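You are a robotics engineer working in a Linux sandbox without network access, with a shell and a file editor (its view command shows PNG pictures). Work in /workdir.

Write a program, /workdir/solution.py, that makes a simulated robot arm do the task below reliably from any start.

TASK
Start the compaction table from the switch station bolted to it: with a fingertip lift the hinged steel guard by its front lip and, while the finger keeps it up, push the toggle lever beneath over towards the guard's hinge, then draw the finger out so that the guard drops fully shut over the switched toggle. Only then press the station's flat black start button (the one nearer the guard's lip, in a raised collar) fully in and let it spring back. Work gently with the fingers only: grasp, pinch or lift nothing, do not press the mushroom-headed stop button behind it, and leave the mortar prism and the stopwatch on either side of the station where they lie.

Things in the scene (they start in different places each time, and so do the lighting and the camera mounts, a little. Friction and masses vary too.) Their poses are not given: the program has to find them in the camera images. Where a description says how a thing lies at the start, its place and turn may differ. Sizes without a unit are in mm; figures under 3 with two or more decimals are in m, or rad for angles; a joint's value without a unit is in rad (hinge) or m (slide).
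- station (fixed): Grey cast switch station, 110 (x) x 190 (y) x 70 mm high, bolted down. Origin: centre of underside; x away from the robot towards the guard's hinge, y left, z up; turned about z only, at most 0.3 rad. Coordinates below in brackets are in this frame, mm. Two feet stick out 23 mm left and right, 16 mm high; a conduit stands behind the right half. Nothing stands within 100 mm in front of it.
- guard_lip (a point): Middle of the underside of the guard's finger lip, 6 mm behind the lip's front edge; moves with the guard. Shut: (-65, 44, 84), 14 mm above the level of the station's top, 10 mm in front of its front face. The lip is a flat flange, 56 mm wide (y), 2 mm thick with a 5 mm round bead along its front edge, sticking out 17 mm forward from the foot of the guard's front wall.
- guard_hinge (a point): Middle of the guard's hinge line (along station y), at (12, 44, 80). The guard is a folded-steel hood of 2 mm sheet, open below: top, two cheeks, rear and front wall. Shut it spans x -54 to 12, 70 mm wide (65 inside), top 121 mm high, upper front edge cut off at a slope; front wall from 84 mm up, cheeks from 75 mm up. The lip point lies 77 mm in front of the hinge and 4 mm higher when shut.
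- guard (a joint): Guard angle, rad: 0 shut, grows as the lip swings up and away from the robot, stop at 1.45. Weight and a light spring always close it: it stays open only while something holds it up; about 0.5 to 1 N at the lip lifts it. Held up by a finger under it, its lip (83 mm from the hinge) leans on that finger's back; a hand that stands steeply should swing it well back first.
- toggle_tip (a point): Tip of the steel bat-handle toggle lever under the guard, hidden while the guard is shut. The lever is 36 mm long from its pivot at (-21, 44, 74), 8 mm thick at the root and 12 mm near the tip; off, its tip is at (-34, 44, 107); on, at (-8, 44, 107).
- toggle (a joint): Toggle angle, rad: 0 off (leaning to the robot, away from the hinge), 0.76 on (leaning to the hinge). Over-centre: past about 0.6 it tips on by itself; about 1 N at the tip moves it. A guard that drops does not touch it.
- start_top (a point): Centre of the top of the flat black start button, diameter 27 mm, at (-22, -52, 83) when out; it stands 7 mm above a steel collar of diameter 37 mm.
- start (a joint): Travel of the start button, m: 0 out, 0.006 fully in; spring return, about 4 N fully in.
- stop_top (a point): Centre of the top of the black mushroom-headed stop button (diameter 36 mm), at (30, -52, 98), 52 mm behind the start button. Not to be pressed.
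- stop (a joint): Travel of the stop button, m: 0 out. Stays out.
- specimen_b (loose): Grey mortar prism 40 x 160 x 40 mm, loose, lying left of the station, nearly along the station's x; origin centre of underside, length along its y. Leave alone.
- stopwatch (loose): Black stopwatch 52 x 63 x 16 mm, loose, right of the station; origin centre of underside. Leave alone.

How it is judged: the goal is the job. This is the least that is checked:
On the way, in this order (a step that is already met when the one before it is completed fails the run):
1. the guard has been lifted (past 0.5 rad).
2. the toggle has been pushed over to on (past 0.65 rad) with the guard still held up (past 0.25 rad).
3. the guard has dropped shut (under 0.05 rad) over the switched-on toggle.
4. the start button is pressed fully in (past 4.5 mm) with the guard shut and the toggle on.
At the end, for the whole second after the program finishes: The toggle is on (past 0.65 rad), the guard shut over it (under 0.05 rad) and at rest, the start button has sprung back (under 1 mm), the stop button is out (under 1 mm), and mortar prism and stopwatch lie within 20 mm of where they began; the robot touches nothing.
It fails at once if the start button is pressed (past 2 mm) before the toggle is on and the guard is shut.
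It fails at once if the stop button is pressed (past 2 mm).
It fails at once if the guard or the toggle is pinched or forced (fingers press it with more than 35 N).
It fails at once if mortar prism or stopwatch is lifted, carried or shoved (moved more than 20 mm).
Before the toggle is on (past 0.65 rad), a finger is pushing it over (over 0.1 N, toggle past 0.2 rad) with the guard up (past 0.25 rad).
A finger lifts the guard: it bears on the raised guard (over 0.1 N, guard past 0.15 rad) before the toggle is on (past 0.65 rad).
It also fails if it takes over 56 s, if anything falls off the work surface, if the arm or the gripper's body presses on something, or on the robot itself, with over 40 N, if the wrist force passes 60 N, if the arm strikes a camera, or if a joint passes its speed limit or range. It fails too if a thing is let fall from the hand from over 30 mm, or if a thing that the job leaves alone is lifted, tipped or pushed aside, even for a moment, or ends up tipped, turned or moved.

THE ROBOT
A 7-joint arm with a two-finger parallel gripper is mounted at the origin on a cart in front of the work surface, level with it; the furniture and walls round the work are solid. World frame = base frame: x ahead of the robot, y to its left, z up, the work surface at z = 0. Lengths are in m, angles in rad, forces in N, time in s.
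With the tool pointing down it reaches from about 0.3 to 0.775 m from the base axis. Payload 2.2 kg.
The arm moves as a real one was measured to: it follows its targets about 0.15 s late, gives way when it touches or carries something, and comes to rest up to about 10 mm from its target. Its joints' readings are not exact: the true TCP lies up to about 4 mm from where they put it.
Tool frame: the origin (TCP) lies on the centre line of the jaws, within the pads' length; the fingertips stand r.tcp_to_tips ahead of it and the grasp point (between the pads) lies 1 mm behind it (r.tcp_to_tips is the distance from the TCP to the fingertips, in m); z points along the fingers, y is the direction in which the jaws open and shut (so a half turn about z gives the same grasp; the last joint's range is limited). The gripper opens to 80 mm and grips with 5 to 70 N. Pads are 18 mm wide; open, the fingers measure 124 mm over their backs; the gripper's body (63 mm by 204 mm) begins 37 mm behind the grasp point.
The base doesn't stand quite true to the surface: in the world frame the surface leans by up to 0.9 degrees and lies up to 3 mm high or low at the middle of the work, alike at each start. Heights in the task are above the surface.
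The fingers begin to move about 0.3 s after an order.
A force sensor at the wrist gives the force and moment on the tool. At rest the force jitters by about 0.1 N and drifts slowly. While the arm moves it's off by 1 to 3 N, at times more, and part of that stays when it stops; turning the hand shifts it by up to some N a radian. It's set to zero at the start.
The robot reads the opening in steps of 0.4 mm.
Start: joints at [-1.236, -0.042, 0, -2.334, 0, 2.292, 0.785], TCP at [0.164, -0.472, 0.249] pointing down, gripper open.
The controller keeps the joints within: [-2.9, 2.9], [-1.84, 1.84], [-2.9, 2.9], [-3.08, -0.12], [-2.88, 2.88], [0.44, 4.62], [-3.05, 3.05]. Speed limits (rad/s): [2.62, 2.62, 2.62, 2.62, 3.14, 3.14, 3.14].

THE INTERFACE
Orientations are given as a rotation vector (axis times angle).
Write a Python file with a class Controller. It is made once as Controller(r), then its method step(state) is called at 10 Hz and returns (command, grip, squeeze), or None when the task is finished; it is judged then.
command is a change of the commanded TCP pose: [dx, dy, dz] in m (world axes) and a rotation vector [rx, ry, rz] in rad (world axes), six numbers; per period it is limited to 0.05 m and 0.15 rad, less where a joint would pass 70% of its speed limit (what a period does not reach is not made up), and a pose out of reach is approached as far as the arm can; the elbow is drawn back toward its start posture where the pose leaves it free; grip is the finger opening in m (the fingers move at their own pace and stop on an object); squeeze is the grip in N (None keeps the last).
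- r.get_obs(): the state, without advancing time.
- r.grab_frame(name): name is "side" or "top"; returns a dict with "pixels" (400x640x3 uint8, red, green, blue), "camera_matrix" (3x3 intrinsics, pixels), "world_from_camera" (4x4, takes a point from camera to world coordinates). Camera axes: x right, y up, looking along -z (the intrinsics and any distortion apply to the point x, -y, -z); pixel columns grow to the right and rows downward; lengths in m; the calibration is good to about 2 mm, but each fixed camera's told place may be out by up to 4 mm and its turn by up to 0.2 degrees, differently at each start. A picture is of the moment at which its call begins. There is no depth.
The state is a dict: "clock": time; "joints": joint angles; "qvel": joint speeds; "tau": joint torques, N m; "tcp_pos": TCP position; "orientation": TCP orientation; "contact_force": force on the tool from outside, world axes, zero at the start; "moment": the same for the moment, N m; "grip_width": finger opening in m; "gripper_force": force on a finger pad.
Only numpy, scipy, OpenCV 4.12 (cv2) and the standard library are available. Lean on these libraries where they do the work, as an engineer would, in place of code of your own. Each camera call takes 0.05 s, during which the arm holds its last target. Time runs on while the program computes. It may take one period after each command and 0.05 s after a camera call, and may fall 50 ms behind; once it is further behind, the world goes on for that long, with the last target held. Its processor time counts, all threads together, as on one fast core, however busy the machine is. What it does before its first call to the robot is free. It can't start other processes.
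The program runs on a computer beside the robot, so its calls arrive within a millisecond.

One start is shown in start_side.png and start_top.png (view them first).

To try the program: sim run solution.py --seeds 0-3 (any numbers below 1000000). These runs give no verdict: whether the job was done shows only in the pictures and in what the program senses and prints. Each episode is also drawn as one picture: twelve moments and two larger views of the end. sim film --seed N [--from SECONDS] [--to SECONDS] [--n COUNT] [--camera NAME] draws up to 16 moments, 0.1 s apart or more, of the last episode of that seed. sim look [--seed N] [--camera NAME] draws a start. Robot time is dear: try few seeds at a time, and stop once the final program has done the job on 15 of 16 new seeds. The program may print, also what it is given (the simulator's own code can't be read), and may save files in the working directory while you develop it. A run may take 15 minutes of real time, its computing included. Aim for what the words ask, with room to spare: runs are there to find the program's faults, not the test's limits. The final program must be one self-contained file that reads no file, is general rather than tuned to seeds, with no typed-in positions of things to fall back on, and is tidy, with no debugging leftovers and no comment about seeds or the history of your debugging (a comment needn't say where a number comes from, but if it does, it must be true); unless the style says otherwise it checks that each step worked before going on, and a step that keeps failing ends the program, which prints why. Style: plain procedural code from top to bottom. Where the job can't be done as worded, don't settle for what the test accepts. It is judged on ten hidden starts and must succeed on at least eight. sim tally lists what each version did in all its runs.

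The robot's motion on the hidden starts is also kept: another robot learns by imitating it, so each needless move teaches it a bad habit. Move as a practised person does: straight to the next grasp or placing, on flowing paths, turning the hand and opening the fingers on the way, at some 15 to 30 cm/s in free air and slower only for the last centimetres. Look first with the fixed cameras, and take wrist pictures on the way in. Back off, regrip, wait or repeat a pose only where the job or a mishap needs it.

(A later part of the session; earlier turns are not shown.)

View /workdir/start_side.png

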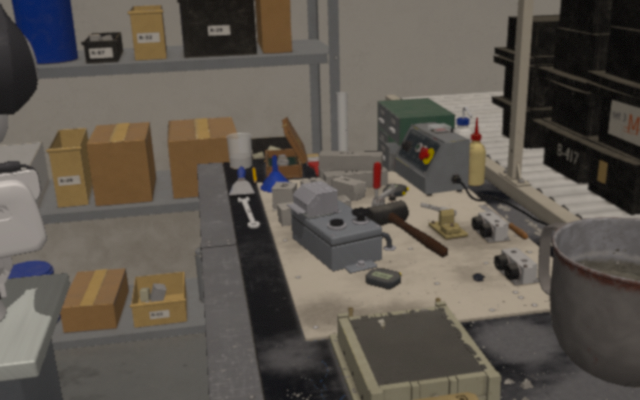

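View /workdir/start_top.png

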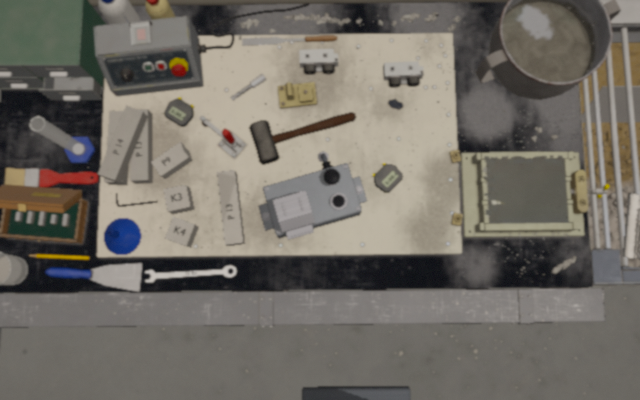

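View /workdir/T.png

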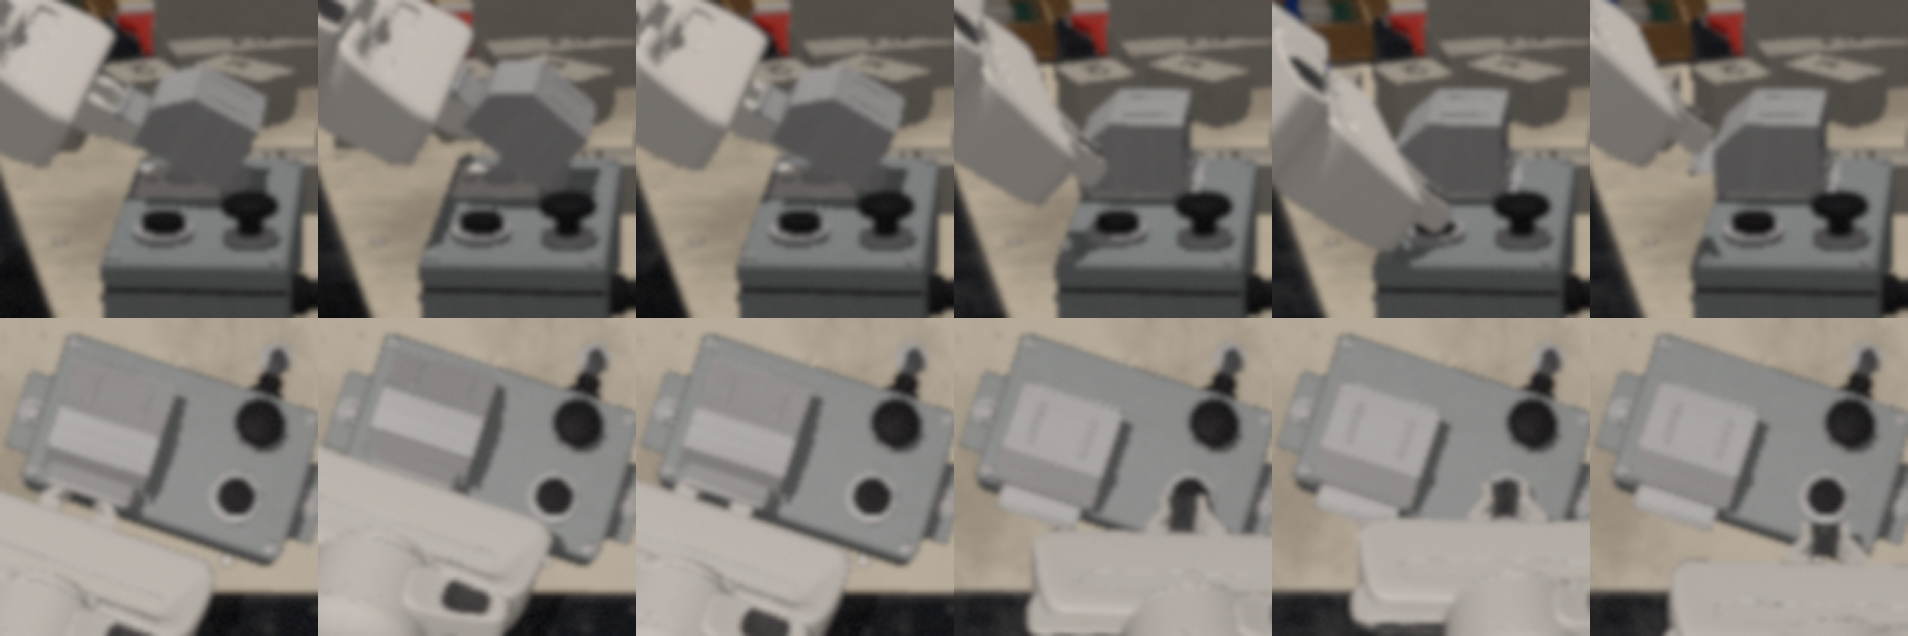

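```bash
cd /workdir; sed -i 's/\[-.03,0,.1\])).astype(int)/[[-.03,0,.1]]))[0].astype(int)/' fr.py
python3 - <<'E'
from solution import *
import glob,pickle
log,fr,arm=pickle.load(open(sorted(glob.glob('data/r*.pkl'))[6],'rb'))
for n,o,F in fr[4:]:
    if n=='side':
        r=SimpleNamespace(grab_frame=lambda n:F);print(o['clock'],guard_angle(r,arm['seen']),button_travel(r,arm['seen']))
s=open('solution.py').read()
def rep(a,b):
    global s
    assert a in s,a
    s=s.replace(a,b)
rep("GUARD_UP = (-46, 44, 103, *LIFT, 40)","GUARD_UP = (-36, 44, 106, *LIFT, 35)")
rep("(-54, 44, 96, *LIFT, 55), GUARD_UP]","(-55, 44, 97, *LIFT, 55), (-46, 44, 105, *LIFT, 45), GUARD_UP]")
rep("(-30, 44, 106, *LIFT, 28), (-22,","(-24,")
rep("< 0.3:","< 0.5:")
rep("[GUARD_UP, *DRAW_OUT_PATH[1:]]","[GUARD_UP, *DRAW_OUT_PATH]")
rep("(-20, -50, 103","(-20, -51, 103");rep("(-18, -50, 93","(-18, -51, 93");rep("(-18, -50, 68","(-18, -51, 68")
rep("    arm.trim, arm.wanted = free_trim, start_tracking(r, arm.station).wanted\n","    arm.trim[:3] -= against * ((arm.trim - free_trim)[:3] @ against)\n    arm.wanted = start_tracking(r, arm.station).wanted\n")
rep("free_trim = arm.trim\n","free_trim = arm.trim.copy()\n")
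rep("    arm.trim = arm.trim + np.r_[","    arm.trim += np.r_[")
rep("(-175, 15, 85)","(-185, 42, 78)")
rep("LOOK = (-125, 44, 72,","LOOK = (-120, 44, 71,")
rep("ease(u, 0.5, 0.95)","ease(u, 0.45, 0.88)")
rep("[0, 0.05, 0.1, 0.6, 0.85, 1], [0, 240, 280, 280, 150, LOOK[5]]","[0, 0.05, 0.1, 0.55, 0.85, 1], [0, 240, 280, 280, 110, LOOK[5]]")
open('solution.py','w').write(s)
E
cat solution.py tail.py > dev.py; sim run dev.py --seeds 10-11; python3 show.py -1 1.5| cut -c1-150; python3 show.py -2 3| cut -c1-90|head -20; python3 fr.py -1 -2 -3 -4
```

View /workdir/T.png

```text
5.7 0.46 0.001
7.3 0.68 0.001
8.1 0.48 0.001
10.2 0.04 0.001
11.6 0.02 0.006
13.3 0.02 0.001
seed 10: ran (13.05 s)
  peaks (forces smoothed over 0.04 s; joint_speed as a share of its limit): {'wrist_N': 13.42, 'joint_speed': 0.59}
  printed:
    station [0.6627, 0.0612, 0.0076, 0.0, 0.0, -0.2752] [-0.1 -1.9  7.6] 4; guard 0.54; push True [-17.3  41.9 103.2] guard ; guard 0.0; push True [-18.2 -48.8  85.6] guard ; button 0.0; Done: toggle on, guard shut, start pressed and released.
seed 11: ran (12.75 s)
  peaks (forces smoothed over 0.04 s; joint_speed as a share of its limit): {'wrist_N': 11.95, 'joint_speed': 0.53}
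  printed:
    station [0.6667, 0.043, 0.008, 0.0, 0.0, -0.255] [6.6 1.2 8. ] 4; guard 0.54; push True [-17.6  42.3 103.1] guard ; guard 0.0; push True [-17.4 -48.9  85.3] guard ; button 0.0; Done: toggle on, guard shut, start pressed and released.
seed 10 drawn, picture: /workdir/pics/film_26_10.png
seed 11 drawn, picture: /workdir/pics/film_26_11.png
2 run
[0.6667, 0.043, 0.008, 0.0, 0.0, -0.255]
1.50 [-146.7 -371.2  196.6] [-169.7 -428.8  205.6] [-26.3  74.6  -0.1] F [ 2.4  0.1 -0.2] q -0.93 -0.07 0.23 -2.53 0.03 2.73 0.78 [ 9.  25.6 -4.9]
1.60 [-138.2 -344.9  190.9] [-158.9 -403.   201.7] [-23.1  71.2   0. ] F [-1.6 -0.   0.4] q -0.89 -0.07 0.25 -2.58 0.04 2.84 0.76 [ 7.7 25.8 -5.6]
1.70 [-131.1 -318.3  184.7] [-150.5 -376.8  198.2] [-19.8  67.5   0.1] F [-1.8  0.  -0.7] q -0.85 -0.07 0.26 -2.62 0.07 2.95 0.74 [ 6.7 26.  -6.4]
1.80 [-125.5 -291.4  178.2] [-144.4 -350.1  196. ] [-16.4  63.6   0.2] F [ 0.2  0.1  1.2] q -0.78 -0.07 0.26 -2.67 0.13 3.07 0.68 [ 6.1 26.1 -7.7]
1.90 [-121.3 -264.4  171.4] [-140.7 -329.1  194. ] [-13.2  60.2  -0.5] F [-0.3  0.7 -0.3] q -0.67 -0.06 0.20 -2.71 0.12 3.17 0.68 [ 5.5 27.5 -9. ]
2.00 [-118.4 -237.2  164.2] [-137.1 -312.2  190.8] [-10.   56.7  -1.3] F [ 0.  -1.2  0.8] q -0.54 -0.03 0.08 -2.74 0.06 3.29 0.71 [  4.9  30.1 -10.2]
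2.10 [-116.8 -210.   156.7] [-132.7 -287.   183.4] [-6.6 53.1 -1.7] F [-0.4 -0.7  2.6] q -0.43 0.01 0.02 -2.77 0.02 3.42 0.74 [  3.7  30.5 -10.3]
2.20 [-116.5 -182.9  149. ] [-128.1 -255.9  173.7] [-3.  49.4 -1.7] F [-0.1  0.2 -1.9] q -0.36 0.08 0.01 -2.78 0.01 3.57 0.75 [  2.2  29.4 -10. ]
2.30 [-116.9 -155.8  141. ] [-124.2 -225.4  163.5] [ 0.5 45.7 -1.8] F [ 0.9 -1.3  0.8] q -0.31 0.16 0.02 -2.78 0.01 3.72 0.75 [ 1.  28.6 -9.5]
2.40 [-118.3 -129.7  133.1] [-123.  -195.4  153.1] [ 3.6 42.1 -1.5] F [ 0.4 -1.7  0.4] q -0.27 0.25 0.04 -2.78 0.01 3.86 0.75 [ 0.  27.  -8.7]
2.50 [-120.2 -105.6  125.5] [-122.  -166.2  143.6] [ 6.1 38.7 -0.9] F [-0.8 -1.   1.7] q -0.24 0.34 0.06 -2.76 0.01 3.99 0.75 [-0.8 24.6 -7.9]
2.60 [-122.5  -83.4  118.3] [-120.8 -138.7  134.6] [ 7.9 35.7 -0.1] F [-1.3  0.8  1.1] q -0.20 0.42 0.08 -2.73 0.02 4.10 0.74 [-1.7 22.5 -7.1]
2.70 [-124.9  -63.   111.6] [-119.9 -114.   125.7] [  8.9  33.1   0.4] F [-0.2  0.2  0.6] q -0.16 0.50 0.10 -2.70 0.05 4.19 0.74 [-2.4 20.8 -6.3]
2.80 [-127.3  -44.4  105.3] [-120.   -90.5  117.2] [  9.4  31.1   0.6] F [ 2.7 -1.6  0.4] q -0.11 0.56 0.12 -2.66 0.10 4.25 0.73 [-2.8 18.9 -5.5]
2.90 [-129.4  -27.5   99.4] [-120.9  -68.7  109.4] [  9.2  29.8   0.6] F [-0.7  0.3  0.2] q -0.05 0.62 0.13 -2.62 0.17 4.30 0.72 [-3.  17.  -4.8]
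3.00 [-131.2  -12.3   94. ] [-122.6  -48.5  102.9] [  8.4  29.    0.6] F [-1.1  1.2 -0.2] q 0.01 0.66 0.15 -2.59 0.26 4.32 0.72 [-2.8 15.1 -4.3]
3.10 [-132.4    1.2   89. ] [-124.8  -30.2   97.8] [  7.1  28.7   0.5] F [ 0.  -0.6  0.7] q 0.07 0.68 0.15 -2.56 0.35 4.33 0.72 [-2.2 13.2 -4.1]
3.20 [-133.1   13.1   84.6] [-127.2  -14.2   94.8] [  5.5  28.4   0.3] F [-1.2 -0.5 -0.5] q 0.14 0.70 0.16 -2.52 0.44 4.33 0.72 [-1.6 11.4 -4.2]
3.30 [-133.    23.5   80.5] [-130.1   -0.2   92.8] [  3.8  28.    0.2] F [-0.9  0.3 -1. ] q 0.20 0.72 0.16 -2.49 0.53 4.33 0.72 [-0.3  9.8 -4.6]
3.40 [-131.7   32.9   76.6] [-133.3   12.2   90.1] [  2.   27.7   0.3] F [-1.5  1.1 -0.6] q 0.25 0.74 0.16 -2.46 0.62 4.33 0.72 [ 1.4  8.8 -4.9]
3.50 [-127.7   40.8   73.1] [-135.    22.5   85.4] [  0.7  27.9   0.3] F [-1.2  0.2  1. ] q 0.30 0.76 0.15 -2.42 0.68 4.31 0.72 [ 4.6  7.4 -4.4]
3.60 [-120.   44.   71.] [-134.1   30.6   80.2] [ 0.2 28.2 -0.1] F [-1.4 -0.1  0.1] q 0.35 0.77 0.13 -2.39 0.72 4.29 0.72 [ 8.2  3.1 -2.6]
3.70 [-112.1   44.    69.2] [-136.6   34.3   79.7] [ 0.1 28.5 -0.5] F [-2.6  1.2  0.1] q 0.39 0.79 0.10 -2.36 0.75 4.27 0.72 [12.7  2.  -5.5]
3.90 [-104.3   44.    67.9] [-123.7   40.1   75.4] [ 0.5 28.5 -1.3] F [-0.8  0.8 -0.9] q 0.44 0.81 0.05 -2.31 0.77 4.22 0.72 [ 6.7 -0.  -1.1]
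4.00 [-96.3  44.   67.1] [-117.4   40.    72.7] [ 0.6 28.8 -1.7] F [-0.7  0.8  0.1] q 0.45 0.81 0.03 -2.29 0.77 4.20 0.72 [ 8.2  0.8 -1.1]
4.10 [-88.4  44.   67. ] [-108.3   38.7   69.9] [ 0.7 29.1 -2.1] F [-0.4 -0.7 -1.1] q 0.47 0.83 0.00 -2.27 0.77 4.17 0.72 [ 8.4  1.3 -0.5]
4.20 [-80.8  44.   67.2] [-99.7  37.8  68.2] [ 0.6 29.2 -2.2] F [-1.8 -0.  -1.6] q 0.48 0.83 -0.02 -2.24 0.77 4.14 0.73 [ 7.9  1.5 -0. ]
4.30 [-74.6  44.   67.5] [-91.7  38.5  67.5] [ 0.4 29.4 -2.1] F [-1.6  0.4 -2.2] q 0.50 0.84 -0.05 -2.22 0.77 4.12 0.73 [ 6.4  1.3  0.2]
4.40 [-70.2  44.   67.9] [-84.   40.1  67.6] [ 0.1 29.5 -1.8] F [-0.6  0.7 -0. ] q 0.52 0.85 -0.08 -2.20 0.77 4.09 0.74 [ 4.6  0.9  0.3]
4.50 [-67.4  44.   68.8] [-76.9  42.   68. ] [-0.1 29.5 -1.4] F [-0.9 -0.3 -0.2] q 0.53 0.85 -0.10 -2.18 0.77 4.07 0.75 [ 3.   0.5  0.8]
4.60 [-64.7  44.   72.1] [-71.1  43.3  68.3] [-0.2 29.5 -1.1] F [-1.5  0.9 -0.1] q 0.55 0.86 -0.12 -2.17 0.76 4.05 0.76 [ 2.5  0.1  3.3]
4.70 [-62.3  44.   77. ] [-67.   44.   68.6] [-0.2 29.5 -0.9] F [-1.3  0.1 -0.9] q 0.56 0.86 -0.14 -2.16 0.75 4.03 0.77 [ 2.1 -0.   4.9]
4.80 [-60.3  44.   81.8] [-63.9  44.4  69.9] [-0.1 29.4 -0.8] F [-1.2  0.6  0.1] q 0.57 0.86 -0.16 -2.16 0.74 4.02 0.78 [ 1.7 -0.1  5. ]
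4.90 [-58.7  44.   86.8] [-61.3  44.7  72. ] [ 0.  29.2 -0.8] F [-2.9  0.3 -0.8] q 0.58 0.86 -0.18 -2.16 0.73 4.02 0.80 [ 1.2 -0.2  5.9]
5.00 [-57.2  44.   92. ] [-59.2  44.9  74.4] [ 0.2 28.9 -0.9] F [-2.1 -1.  -0.8] q 0.60 0.86 -0.20 -2.16 0.73 4.01 0.81 [ 1.1 -0.3  6.7]
5.10 [-55.2  44.   96.7] [-56.7  45.2  78.2] [ 0.4 28.6 -1. ] F [-3.3 -0.3 -0.4] q 0.61 0.86 -0.22 -2.16 0.72 4.00 0.82 [ 1.4 -0.3  6.6]
5.20 [-51.9  44.  101.1] [-53.4  45.9  84.3] [ 0.5 28.3 -0.9] F [-2.   0.6 -1.1] q 0.62 0.85 -0.24 -2.16 0.72 3.99 0.82 [ 2.2 -0.5  5.9]
5.30 [-47.9  44.  104.3] [-49.6  46.7  91.8] [ 0.3 28.1 -0.6] F [-1.8 -0.3 -0.4] q 0.64 0.84 -0.25 -2.16 0.72 3.98 0.82 [ 2.5 -0.7  4.2]
5.40 [-44.   44.  105.4] [-46.2  47.   99.1] [ 0.  28.2 -0.3] F [-1.2  0.2  0.3] q 0.65 0.82 -0.27 -2.16 0.72 3.96 0.82 [ 2.3 -0.8  1.3]
5.50 [-40.   44.  105.8] [-43.6  46.8 104.7] [-0.  28.5 -0.1] F [-0.6  0.9 -0.6] q 0.65 0.81 -0.28 -2.16 0.71 3.94 0.82 [ 2.7 -0.7  0.2]
5.60 [-36.  44. 106.] [-41.6  46.4 107.8] [-0.  29.  -0.1] F [-1.7  0.4 -0. ] q 0.66 0.80 -0.30 -2.17 0.71 3.92 0.82 [ 3.1 -0.6 -0.5]
5.70 [-32.7  44.  106. ] [-40.1  45.5 108.5] [ 0.  29.4 -0. ] F [-1.8 -0.5 -0.2] q 0.67 0.79 -0.31 -2.17 0.70 3.91 0.83 [ 2.8 -0.2 -0.6]
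5.85 [-29.9  44.  106. ] [-37.8  43.7 107.8] [ 0.1 29.9 -0.1] F [-1.4  0.  -0.2] q 0.67 0.79 -0.32 -2.17 0.69 3.89 0.84 [ 3.   0.1 -0.5]
5.95 [-27.5  44.  106. ] [-37.   43.6 107.9] [  0.1  30.    0. ] F [-2.8  0.6  0.8] q 0.67 0.79 -0.32 -2.17 0.68 3.89 0.84 [ 3.2  0.1 -0.5]
6.05 [-25.5  44.  106. ] [-36.   43.5 108.3] [  0.1  30.1   0.1] F [-3.1  1.   1.5] q 0.68 0.79 -0.33 -2.17 0.67 3.88 0.85 [ 3.3  0.1 -0.6]
6.15 [-24.  44. 106.] [-34.6  43.5 108.9] [  0.1  30.2   0.1] F [-3.   1.3  2.3] q 0.68 0.79 -0.34 -2.17 0.67 3.87 0.86 [ 3.1  0.1 -0.7]
6.25 [-22.7  44.  106. ] [-32.3  43.5 109.7] [-0.  30.3  0.3] F [-2.7  1.1  1.7] q 0.68 0.79 -0.35 -2.16 0.66 3.86 0.86 [ 2.8  0.1 -0.9]
6.35 [-21.4  44.  106. ] [-29.5  43.4 110.5] [-0.2 30.5  0.5] F [-2.4  0.4  1.4] q 0.69 0.79 -0.36 -2.16 0.66 3.85 0.87 [ 2.5  0.1 -1.1]
6.45 [-20.1  44.  106. ] [-27.   43.1 110.6] [-0.4 30.8  0.6] F [-2.6  0.7  1.6] q 0.69 0.79 -0.36 -2.15 0.65 3.84 0.87 [ 2.3  0.2 -1.2]
6.55 [-18.8  44.  106. ] [-24.8  42.7 110. ] [-0.5 31.   0.7] F [-2.2  1.   1.7] q 0.69 0.80 -0.37 -2.15 0.65 3.83 0.87 [ 2.   0.3 -1. ]
6.65 [-17.5  44.  106. ] [-22.7  42.3 108.4] [-0.5 31.1  0.6] F [-1.6  0.9  0.5] q 0.69 0.80 -0.37 -2.14 0.65 3.83 0.88 [ 1.8  0.4 -0.6]
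6.75 [-16.2  44.  106. ] [-20.9  41.9 105.6] [-0.4 31.2  0.5] F [-1.6  0.7  0.4] q 0.69 0.81 -0.38 -2.13 0.65 3.82 0.89 [ 1.7  0.5  0.1]
6.85 [-15.  44. 106.] [-19.   41.9 103.5] [-0.3 31.   0.3] F [-1.5  0.6 -0.5] q 0.70 0.83 -0.39 -2.12 0.64 3.82 0.89 [ 1.5  0.5  0.6]
6.95 [-21.3  42.6 103.4] [-17.6  42.3 103.1] [-0.2 30.8  0.2] F [-6.  -1.1  0.9] q 0.70 0.83 -0.39 -2.12 0.64 3.82 0.90 [-15.4  -1.4  -2.6]
7.05 [-25.9  43.1 103.7] [-17.7  42.3 103. ] [-0.2 30.7  0.1] F [-5.3 -1.4  0.7] q 0.71 0.84 -0.40 -2.12 0.64 3.82 0.90 [-4.6  0.4  0.3]
7.15 [-31.5  43.6 103.9] [-19.8  43.6 101.5] [-0.3 30.8  0.2] F [-0.5  0.4  0. ] q 0.71 0.84 -0.40 -2.12 0.64 3.82 0.91 [-5.7  0.2  0.6]
7.25 [-38.   43.9 104. ] [-25.6  45.7  97.7] [-0.1 31.3  0.1] F [-0.6  0.8 -0.4] q 0.72 0.84 -0.40 -2.13 0.64 3.82 0.92 [-6.2 -0.3  1.5]
7.35 [-45.1  44.  103.6] [-31.1  47.4  95.4] [  0.2  31.5   0. ] F [-1.2  0.4 -1.9] q 0.74 0.84 -0.40 -2.15 0.64 3.82 0.93 [-6.8 -0.9  1.6]
7.45 [-51.9  44.  100. ] [-36.   47.8  95.2] [ 0.5 31.2 -0.2] F [-1.3  0.4 -0.5] q 0.75 0.84 -0.41 -2.16 0.64 3.84 0.94 [-6.9 -1.  -1.4]
7.55 [-58.6  44.   95.1] [-41.1  47.4  95.5] [ 0.8 30.7 -0.5] F [-1.4  0.  -0.5] q 0.76 0.84 -0.42 -2.18 0.64 3.85 0.95 [-7.2 -0.8 -2.9]
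7.65 [-65.4  44.   90.9] [-47.2  46.6  94.7] [ 1.  30.3 -0.7] F [-0.7  0.7 -0.2] q 0.77 0.84 -0.42 -2.20 0.64 3.87 0.96 [-7.5 -0.6 -2.6]
7.75 [-72.1  44.   86.4] [-54.3  45.6  92.5] [ 1.1 30.2 -0.8] F [-0.6  0.3  0.3] q 0.78 0.84 -0.42 -2.21 0.64 3.89 0.97 [-7.2 -0.4 -3.5]
7.85 [-78.2  44.   84. ] [-61.8  44.7  90.1] [ 1.2 30.2 -0.8] F [-0.8  0.1  0.1] q 0.80 0.84 -0.42 -2.24 0.64 3.90 0.98 [-6.6 -0.2 -1.9]
7.95 [-84.   41.9  84.1] [-69.3  44.   87.4] [ 1.2 30.2 -0.8] F [-2.1  0.8 -0.3] q 0.81 0.84 -0.42 -2.25 0.64 3.91 1.00 [-6.  -2.1  0.1]
8.05 [-90.  36.  85.] [-76.4  43.7  85.2] [ 1.1 30.2 -0.7] F [-1.5 -0.9 -0.8] q 0.82 0.84 -0.42 -2.27 0.64 3.93 1.01 [-6.  -5.8  0.8]
8.15 [-89.7  26.8  88. ] [-82.6  42.9  84. ] [ 1.  30.  -0.6] F [-0.3  1.2 -0.8] q 0.83 0.84 -0.42 -2.29 0.65 3.94 1.02 [ 1.2 -9.1  3.2]
8.30 [-88.7  16.6  91.3] [-90.3  36.9  83.7] [ 0.7 29.7 -0.6] F [-1.5  0.4 -0.5] q 0.83 0.83 -0.42 -2.32 0.65 3.96 1.04 [  1.6 -10.3   3.7]
8.40 [-86.7   5.4  94.8] [-91.5  30.5  85.9] [ 1.1 29.6 -1.1] F [-1.7  0.6 -0.7] q 0.83 0.83 -0.43 -2.34 0.63 3.97 1.04 [  2.5 -11.6   4. ]
8.50 [-83.8  -6.1  98.3] [-89.3  22.3  89.8] [ 2.5 30.  -1.8] F [-1.   0.9 -1.4] q 0.82 0.81 -0.45 -2.36 0.58 3.98 1.06 [  3.1 -12.5   3.8]
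8.60 [-79.4 -17.6 101.7] [-85.1  10.   93.8] [ 4.5 30.8 -2.4] F [-1.4 -0.7 -0.7] q 0.78 0.78 -0.46 -2.39 0.48 3.98 1.08 [  4.1 -12.2   3.6]
8.70 [-70.8 -28.4 105. ] [-80.4  -4.6  97.2] [ 6.7 32.2 -2.6] F [-0.7  0.3  0.3] q 0.72 0.75 -0.47 -2.42 0.36 3.98 1.09 [  7.8 -10.7   3.6]
8.80 [-60.2 -37.2 107.6] [-75.9 -18.5 100.9] [ 9.2 33.8 -2.5] F [-0.7 -1.2  1. ] q 0.65 0.71 -0.47 -2.44 0.23 3.98 1.10 [ 9.6 -8.1  2.7]
8.90 [-49.8 -43.4 108.9] [-70.5 -30.6 106.2] [12.1 35.1 -2.1] F [-1.2 -0.7  0.7] q 0.57 0.67 -0.47 -2.45 0.07 3.98 1.10 [ 9.8 -5.   0.9]
9.00 [-40.7 -46.9 108.6] [-64.8 -41.3 109.4] [14.7 37.  -1.4] F [ 0.  -0.7  0.1] q 0.48 0.64 -0.46 -2.45 -0.08 3.96 1.11 [ 9.5 -1.9 -0.8]
9.10 [-32.4 -49.2 106.9] [-58.7 -48.9 112. ] [16.7 38.7 -0.7] F [-0.4 -2.2 -0.5] q 0.39 0.60 -0.43 -2.44 -0.20 3.92 1.11 [ 9.8 -0.5 -2.6]
9.20 [-25.4 -50.5 104.8] [-51.1 -52.3 114.8] [17.7 39.7 -0. ] F [ 0.4 -1.9  1.5] q 0.31 0.59 -0.39 -2.41 -0.28 3.88 1.11 [ 8.9  0.3 -3.6]
9.30 [-20. -51. 103.] [-43.4 -51.4 114.9] [ 17.8  40.3   0.6] F [-1.  -0.  -0.2] q 0.26 0.58 -0.35 -2.39 -0.31 3.85 1.11 [ 7.5  0.2 -3.7]
9.40 [-18.9 -51.   99.1] [-36.8 -48.6 114.3] [ 17.2  40.8   1.4] F [-0.3  0.9 -0.4] q 0.23 0.58 -0.31 -2.36 -0.32 3.82 1.11 [ 3.4 -0.3 -6.1]
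9.50 [-18.2 -51.   95.8] [-30.6 -46.5 112.6] [ 16.8  41.1   1.8] F [ 0.8  0.5 -0.6] q 0.20 0.59 -0.29 -2.34 -0.32 3.80 1.11 [ 2.9 -1.  -5.5]
9.60 [-18.  -51.   93.3] [-26.1 -45.9 108.1] [ 16.8  41.3   1.9] F [-0.5  0.7  0.6] q 0.18 0.60 -0.26 -2.32 -0.32 3.79 1.10 [ 1.9 -1.2 -4.5]
9.70 [-18.  -51.   91.2] [-23.6 -46.8 100.6] [ 17.1  41.6   1.8] F [-0.1 -0.8 -0.7] q 0.16 0.62 -0.25 -2.30 -0.32 3.79 1.09 [ 1.2 -1.  -3.1]
9.80 [-18.  -51.   89.1] [-21.2 -48.4  93.2] [ 17.3  41.9   1.5] F [-0.8 -1.  -0.3] q 0.14 0.64 -0.23 -2.29 -0.31 3.79 1.08 [ 0.7 -0.6 -1.9]
9.90 [-18.  -51.   87.1] [-19.3 -48.9  88.4] [ 17.4  42.    1.2] F [-3.1 -0.7  2. ] q 0.13 0.66 -0.22 -2.28 -0.29 3.79 1.06 [ 0.3 -0.5 -1.3]
10.00 [-18. -51.  85.] [-18.4 -48.9  86.8] [ 17.4  41.9   1. ] F [-3.8  0.1  3. ] q 0.12 0.66 -0.20 -2.28 -0.28 3.79 1.04 [ 0.  -0.5 -1.3]
10.10 [-18. -51.  83.] [-17.8 -48.9  86.7] [ 17.4  41.7   0.8] F [-3.6  0.6  3.5] q 0.11 0.66 -0.19 -2.28 -0.26 3.80 1.02 [-0.1 -0.5 -1.8]
10.20 [-18.  -51.   81.1] [-17.5 -48.9  86.3] [ 17.4  41.5   0.7] F [-4.3 -0.   3.7] q 0.10 0.67 -0.18 -2.28 -0.24 3.80 1.01 [-0.2 -0.5 -2.2]
10.30 [-18.  -51.   79.1] [-17.5 -48.9  85.5] [ 17.4  41.1   0.6] F [-5.8 -0.5  6.2] q 0.10 0.67 -0.17 -2.28 -0.23 3.81 0.99 [-0.2 -0.5 -2.4]
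10.40 [-19.2 -49.4  89.5] [-17.4 -48.9  85.3] [ 17.4  40.6   0.6] F [-8.5 -0.6  8.5] q 0.09 0.67 -0.16 -2.28 -0.22 3.82 0.98 [-1.2  1.6 16.7]
10.50 [-22.2 -50.2  96.3] [-17.5 -48.9  85.4] [ 17.4  40.2   0.6] F [-8.5 -0.4  7.9] q 0.08 0.68 -0.15 -2.28 -0.21 3.83 0.96 [-3.  -0.8  6.8]
10.60 [-26.7 -51.1 105.4] [-16.7 -48.8  86.7] [ 17.4  39.9   0.5] F [-3.5 -0.5  2.4] q 0.08 0.68 -0.14 -2.28 -0.20 3.84 0.95 [-5.  -1.1  9.5]
10.70 [-31.8 -52.  114.3] [-14.8 -48.5  91.4] [ 17.4  39.4   0.5] F [-1.9  0.3  0.8] q 0.07 0.67 -0.13 -2.28 -0.19 3.84 0.94 [-6.7 -1.2  9.7]
10.80 [-36.4 -52.7 121.7] [-13.3 -48.7  98.9] [ 17.3  38.8   0.4] F [-0.6  0.1 -0.5] q 0.06 0.65 -0.12 -2.28 -0.18 3.84 0.93 [-7.6 -1.2  8.4]
10.90 [-40.4 -53.2 127.7] [-15.6 -49.5 107.5] [ 17.3  38.4   0.4] F [-0.8  1.1 -1. ] q 0.06 0.63 -0.12 -2.30 -0.18 3.84 0.92 [-7.6 -1.1  7. ]
11.00 [-43.6 -53.6 132.3] [-21.4 -50.2 117.1] [ 17.2  38.2   0.4] F [-0.3  1.1 -0.3] q 0.05 0.60 -0.11 -2.33 -0.17 3.84 0.92 [-6.6 -0.9  5.2]
11.10 [-46.  -53.8 135.5] [-29.3 -51.  126. ] [ 17.2  38.2   0.4] F [-1.3 -0.3 -0.3] q 0.05 0.56 -0.10 -2.37 -0.16 3.84 0.91 [-4.8 -0.7  3.2]
11.20 [-47.5 -54.  137.4] [-37.5 -51.8 133.3] [ 17.1  38.2   0.5] F [-1.1 -0.1  0.2] q 0.05 0.53 -0.10 -2.40 -0.16 3.84 0.90 [-2.7 -0.5  1.3]
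11.30 [-48. -54. 138.] [-44.8 -52.9 138.1] [ 17.1  38.4   0.4] F [-0.5  0.4 -0. ] q 0.05 0.50 -0.09 -2.43 -0.15 3.84 0.89 [-0.6 -0.2 -0.2]
11.40 [-48. -54. 138.] [-50.1 -53.9 140.5] [ 17.1  38.8   0.3] F [-1.5 -0.4  0.1] q 0.05 0.48 -0.09 -2.45 -0.14 3.83 0.88 None
[0.6627, 0.0612, 0.0076, 0.0, 0.0, -0.2752]
3.00 [-128.2  -27.    98.3] [-118.6  -66.3  107.3] [  9.5  29.8   1.3] F [ 1.5  1.  -0.9] 
3.10 [-130.2  -12.2   93.2] [-121.   -47.   101.7] [  8.2  29.2   1.3] F [ 0.7 -1.1 -0.5] 
3.20 [-131.6    1.1   88.5] [-123.7  -29.5   98.1] [  6.4  28.8   1.4] F [ 1.  -1.4 -0.6] 
3.30 [-132.5   12.8   84.2] [-126.8  -14.3   96.2] [  4.4  28.2   1.5] F [-0.5 -0.3 -0.8] 
3.40 [-132.4   23.2   80.3] [-130.5   -0.7   93.9] [  2.3  27.7   1.6] F [ 1.6 -0.3 -0.4] 
3.50 [-131.4   32.6   76.6] [-133.8   11.4   89.4] [  0.4  27.8   1.7] F [-0.1 -0.6 -0.3] 
3.60 [-127.6   40.6   73.1] [-134.7   21.4   84.2] [-0.9 28.1  1.7] F [ 0.7 -0.3 -0.5] q 0
3.70 [-120.   44.   71.] [-133.3   29.5   79.1] [-1.6 28.4  1.4] F [-0.1 -0.6  1.3] q 0.47
3.80 [-112.1   44.    69.2] [-130.2   38.4   77.7] [-1.8 28.6  1.2] F [ 0.7 -1.3  1. ] q 0
4.00 [-104.3   44.    67.9] [-117.9   45.    73.5] [-1.7 28.6  0.6] F [ 1.2  0.6 -0.3] q 0
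4.10 [-96.3  44.   67.1] [-113.5   43.    71.3] [-1.2 28.7 -0.1] F [ 0.6  1.1 -0.8] q 0.57
4.20 [-88.4  44.   67. ] [-107.2   39.1   68.8] [-0.6 29.  -1.1] F [ 0.3 -0.2 -0.3] q 0.58
4.30 [-80.8  44.   67.2] [-99.7  37.3  67.7] [-0.3 29.2 -1.7] F [-0.1 -0.5  0.7] q 0.59 0.
4.40 [-74.6  44.   67.5] [-91.9  37.9  67.7] [-0.1 29.4 -1.9] F [ 0.7 -0.8  0.2] q 0.61 0.
4.50 [-70.2  44.   67.9] [-84.2  40.   68.3] [ 0.3 29.5 -2.1] F [-0.1 -1.4 -0.3] q 0.62 0.
4.60 [-67.4  44.   68.8] [-77.   41.9  68.8] [ 0.6 29.6 -2. ] F [ 2.1 -1.6 -0.1] q 0.63 0.
4.70 [-64.7  44.   72.1] [-71.2  43.2  68.9] [ 0.7 29.7 -1.9] F [ 0.9 -1.4 -0.6] q 0.64 0.
4.80 [-62.3  44.   77. ] [-67.1  43.9  68.9] [ 0.7 29.7 -1.7] F [ 1.  -0.7 -0.1] q 0.65 0.
4.90 [-60.3  44.   81.8] [-64.2  44.4  70. ] [ 0.7 29.6 -1.5] F [ 0.1 -0.4 -0.2] q 0.67 0.
```

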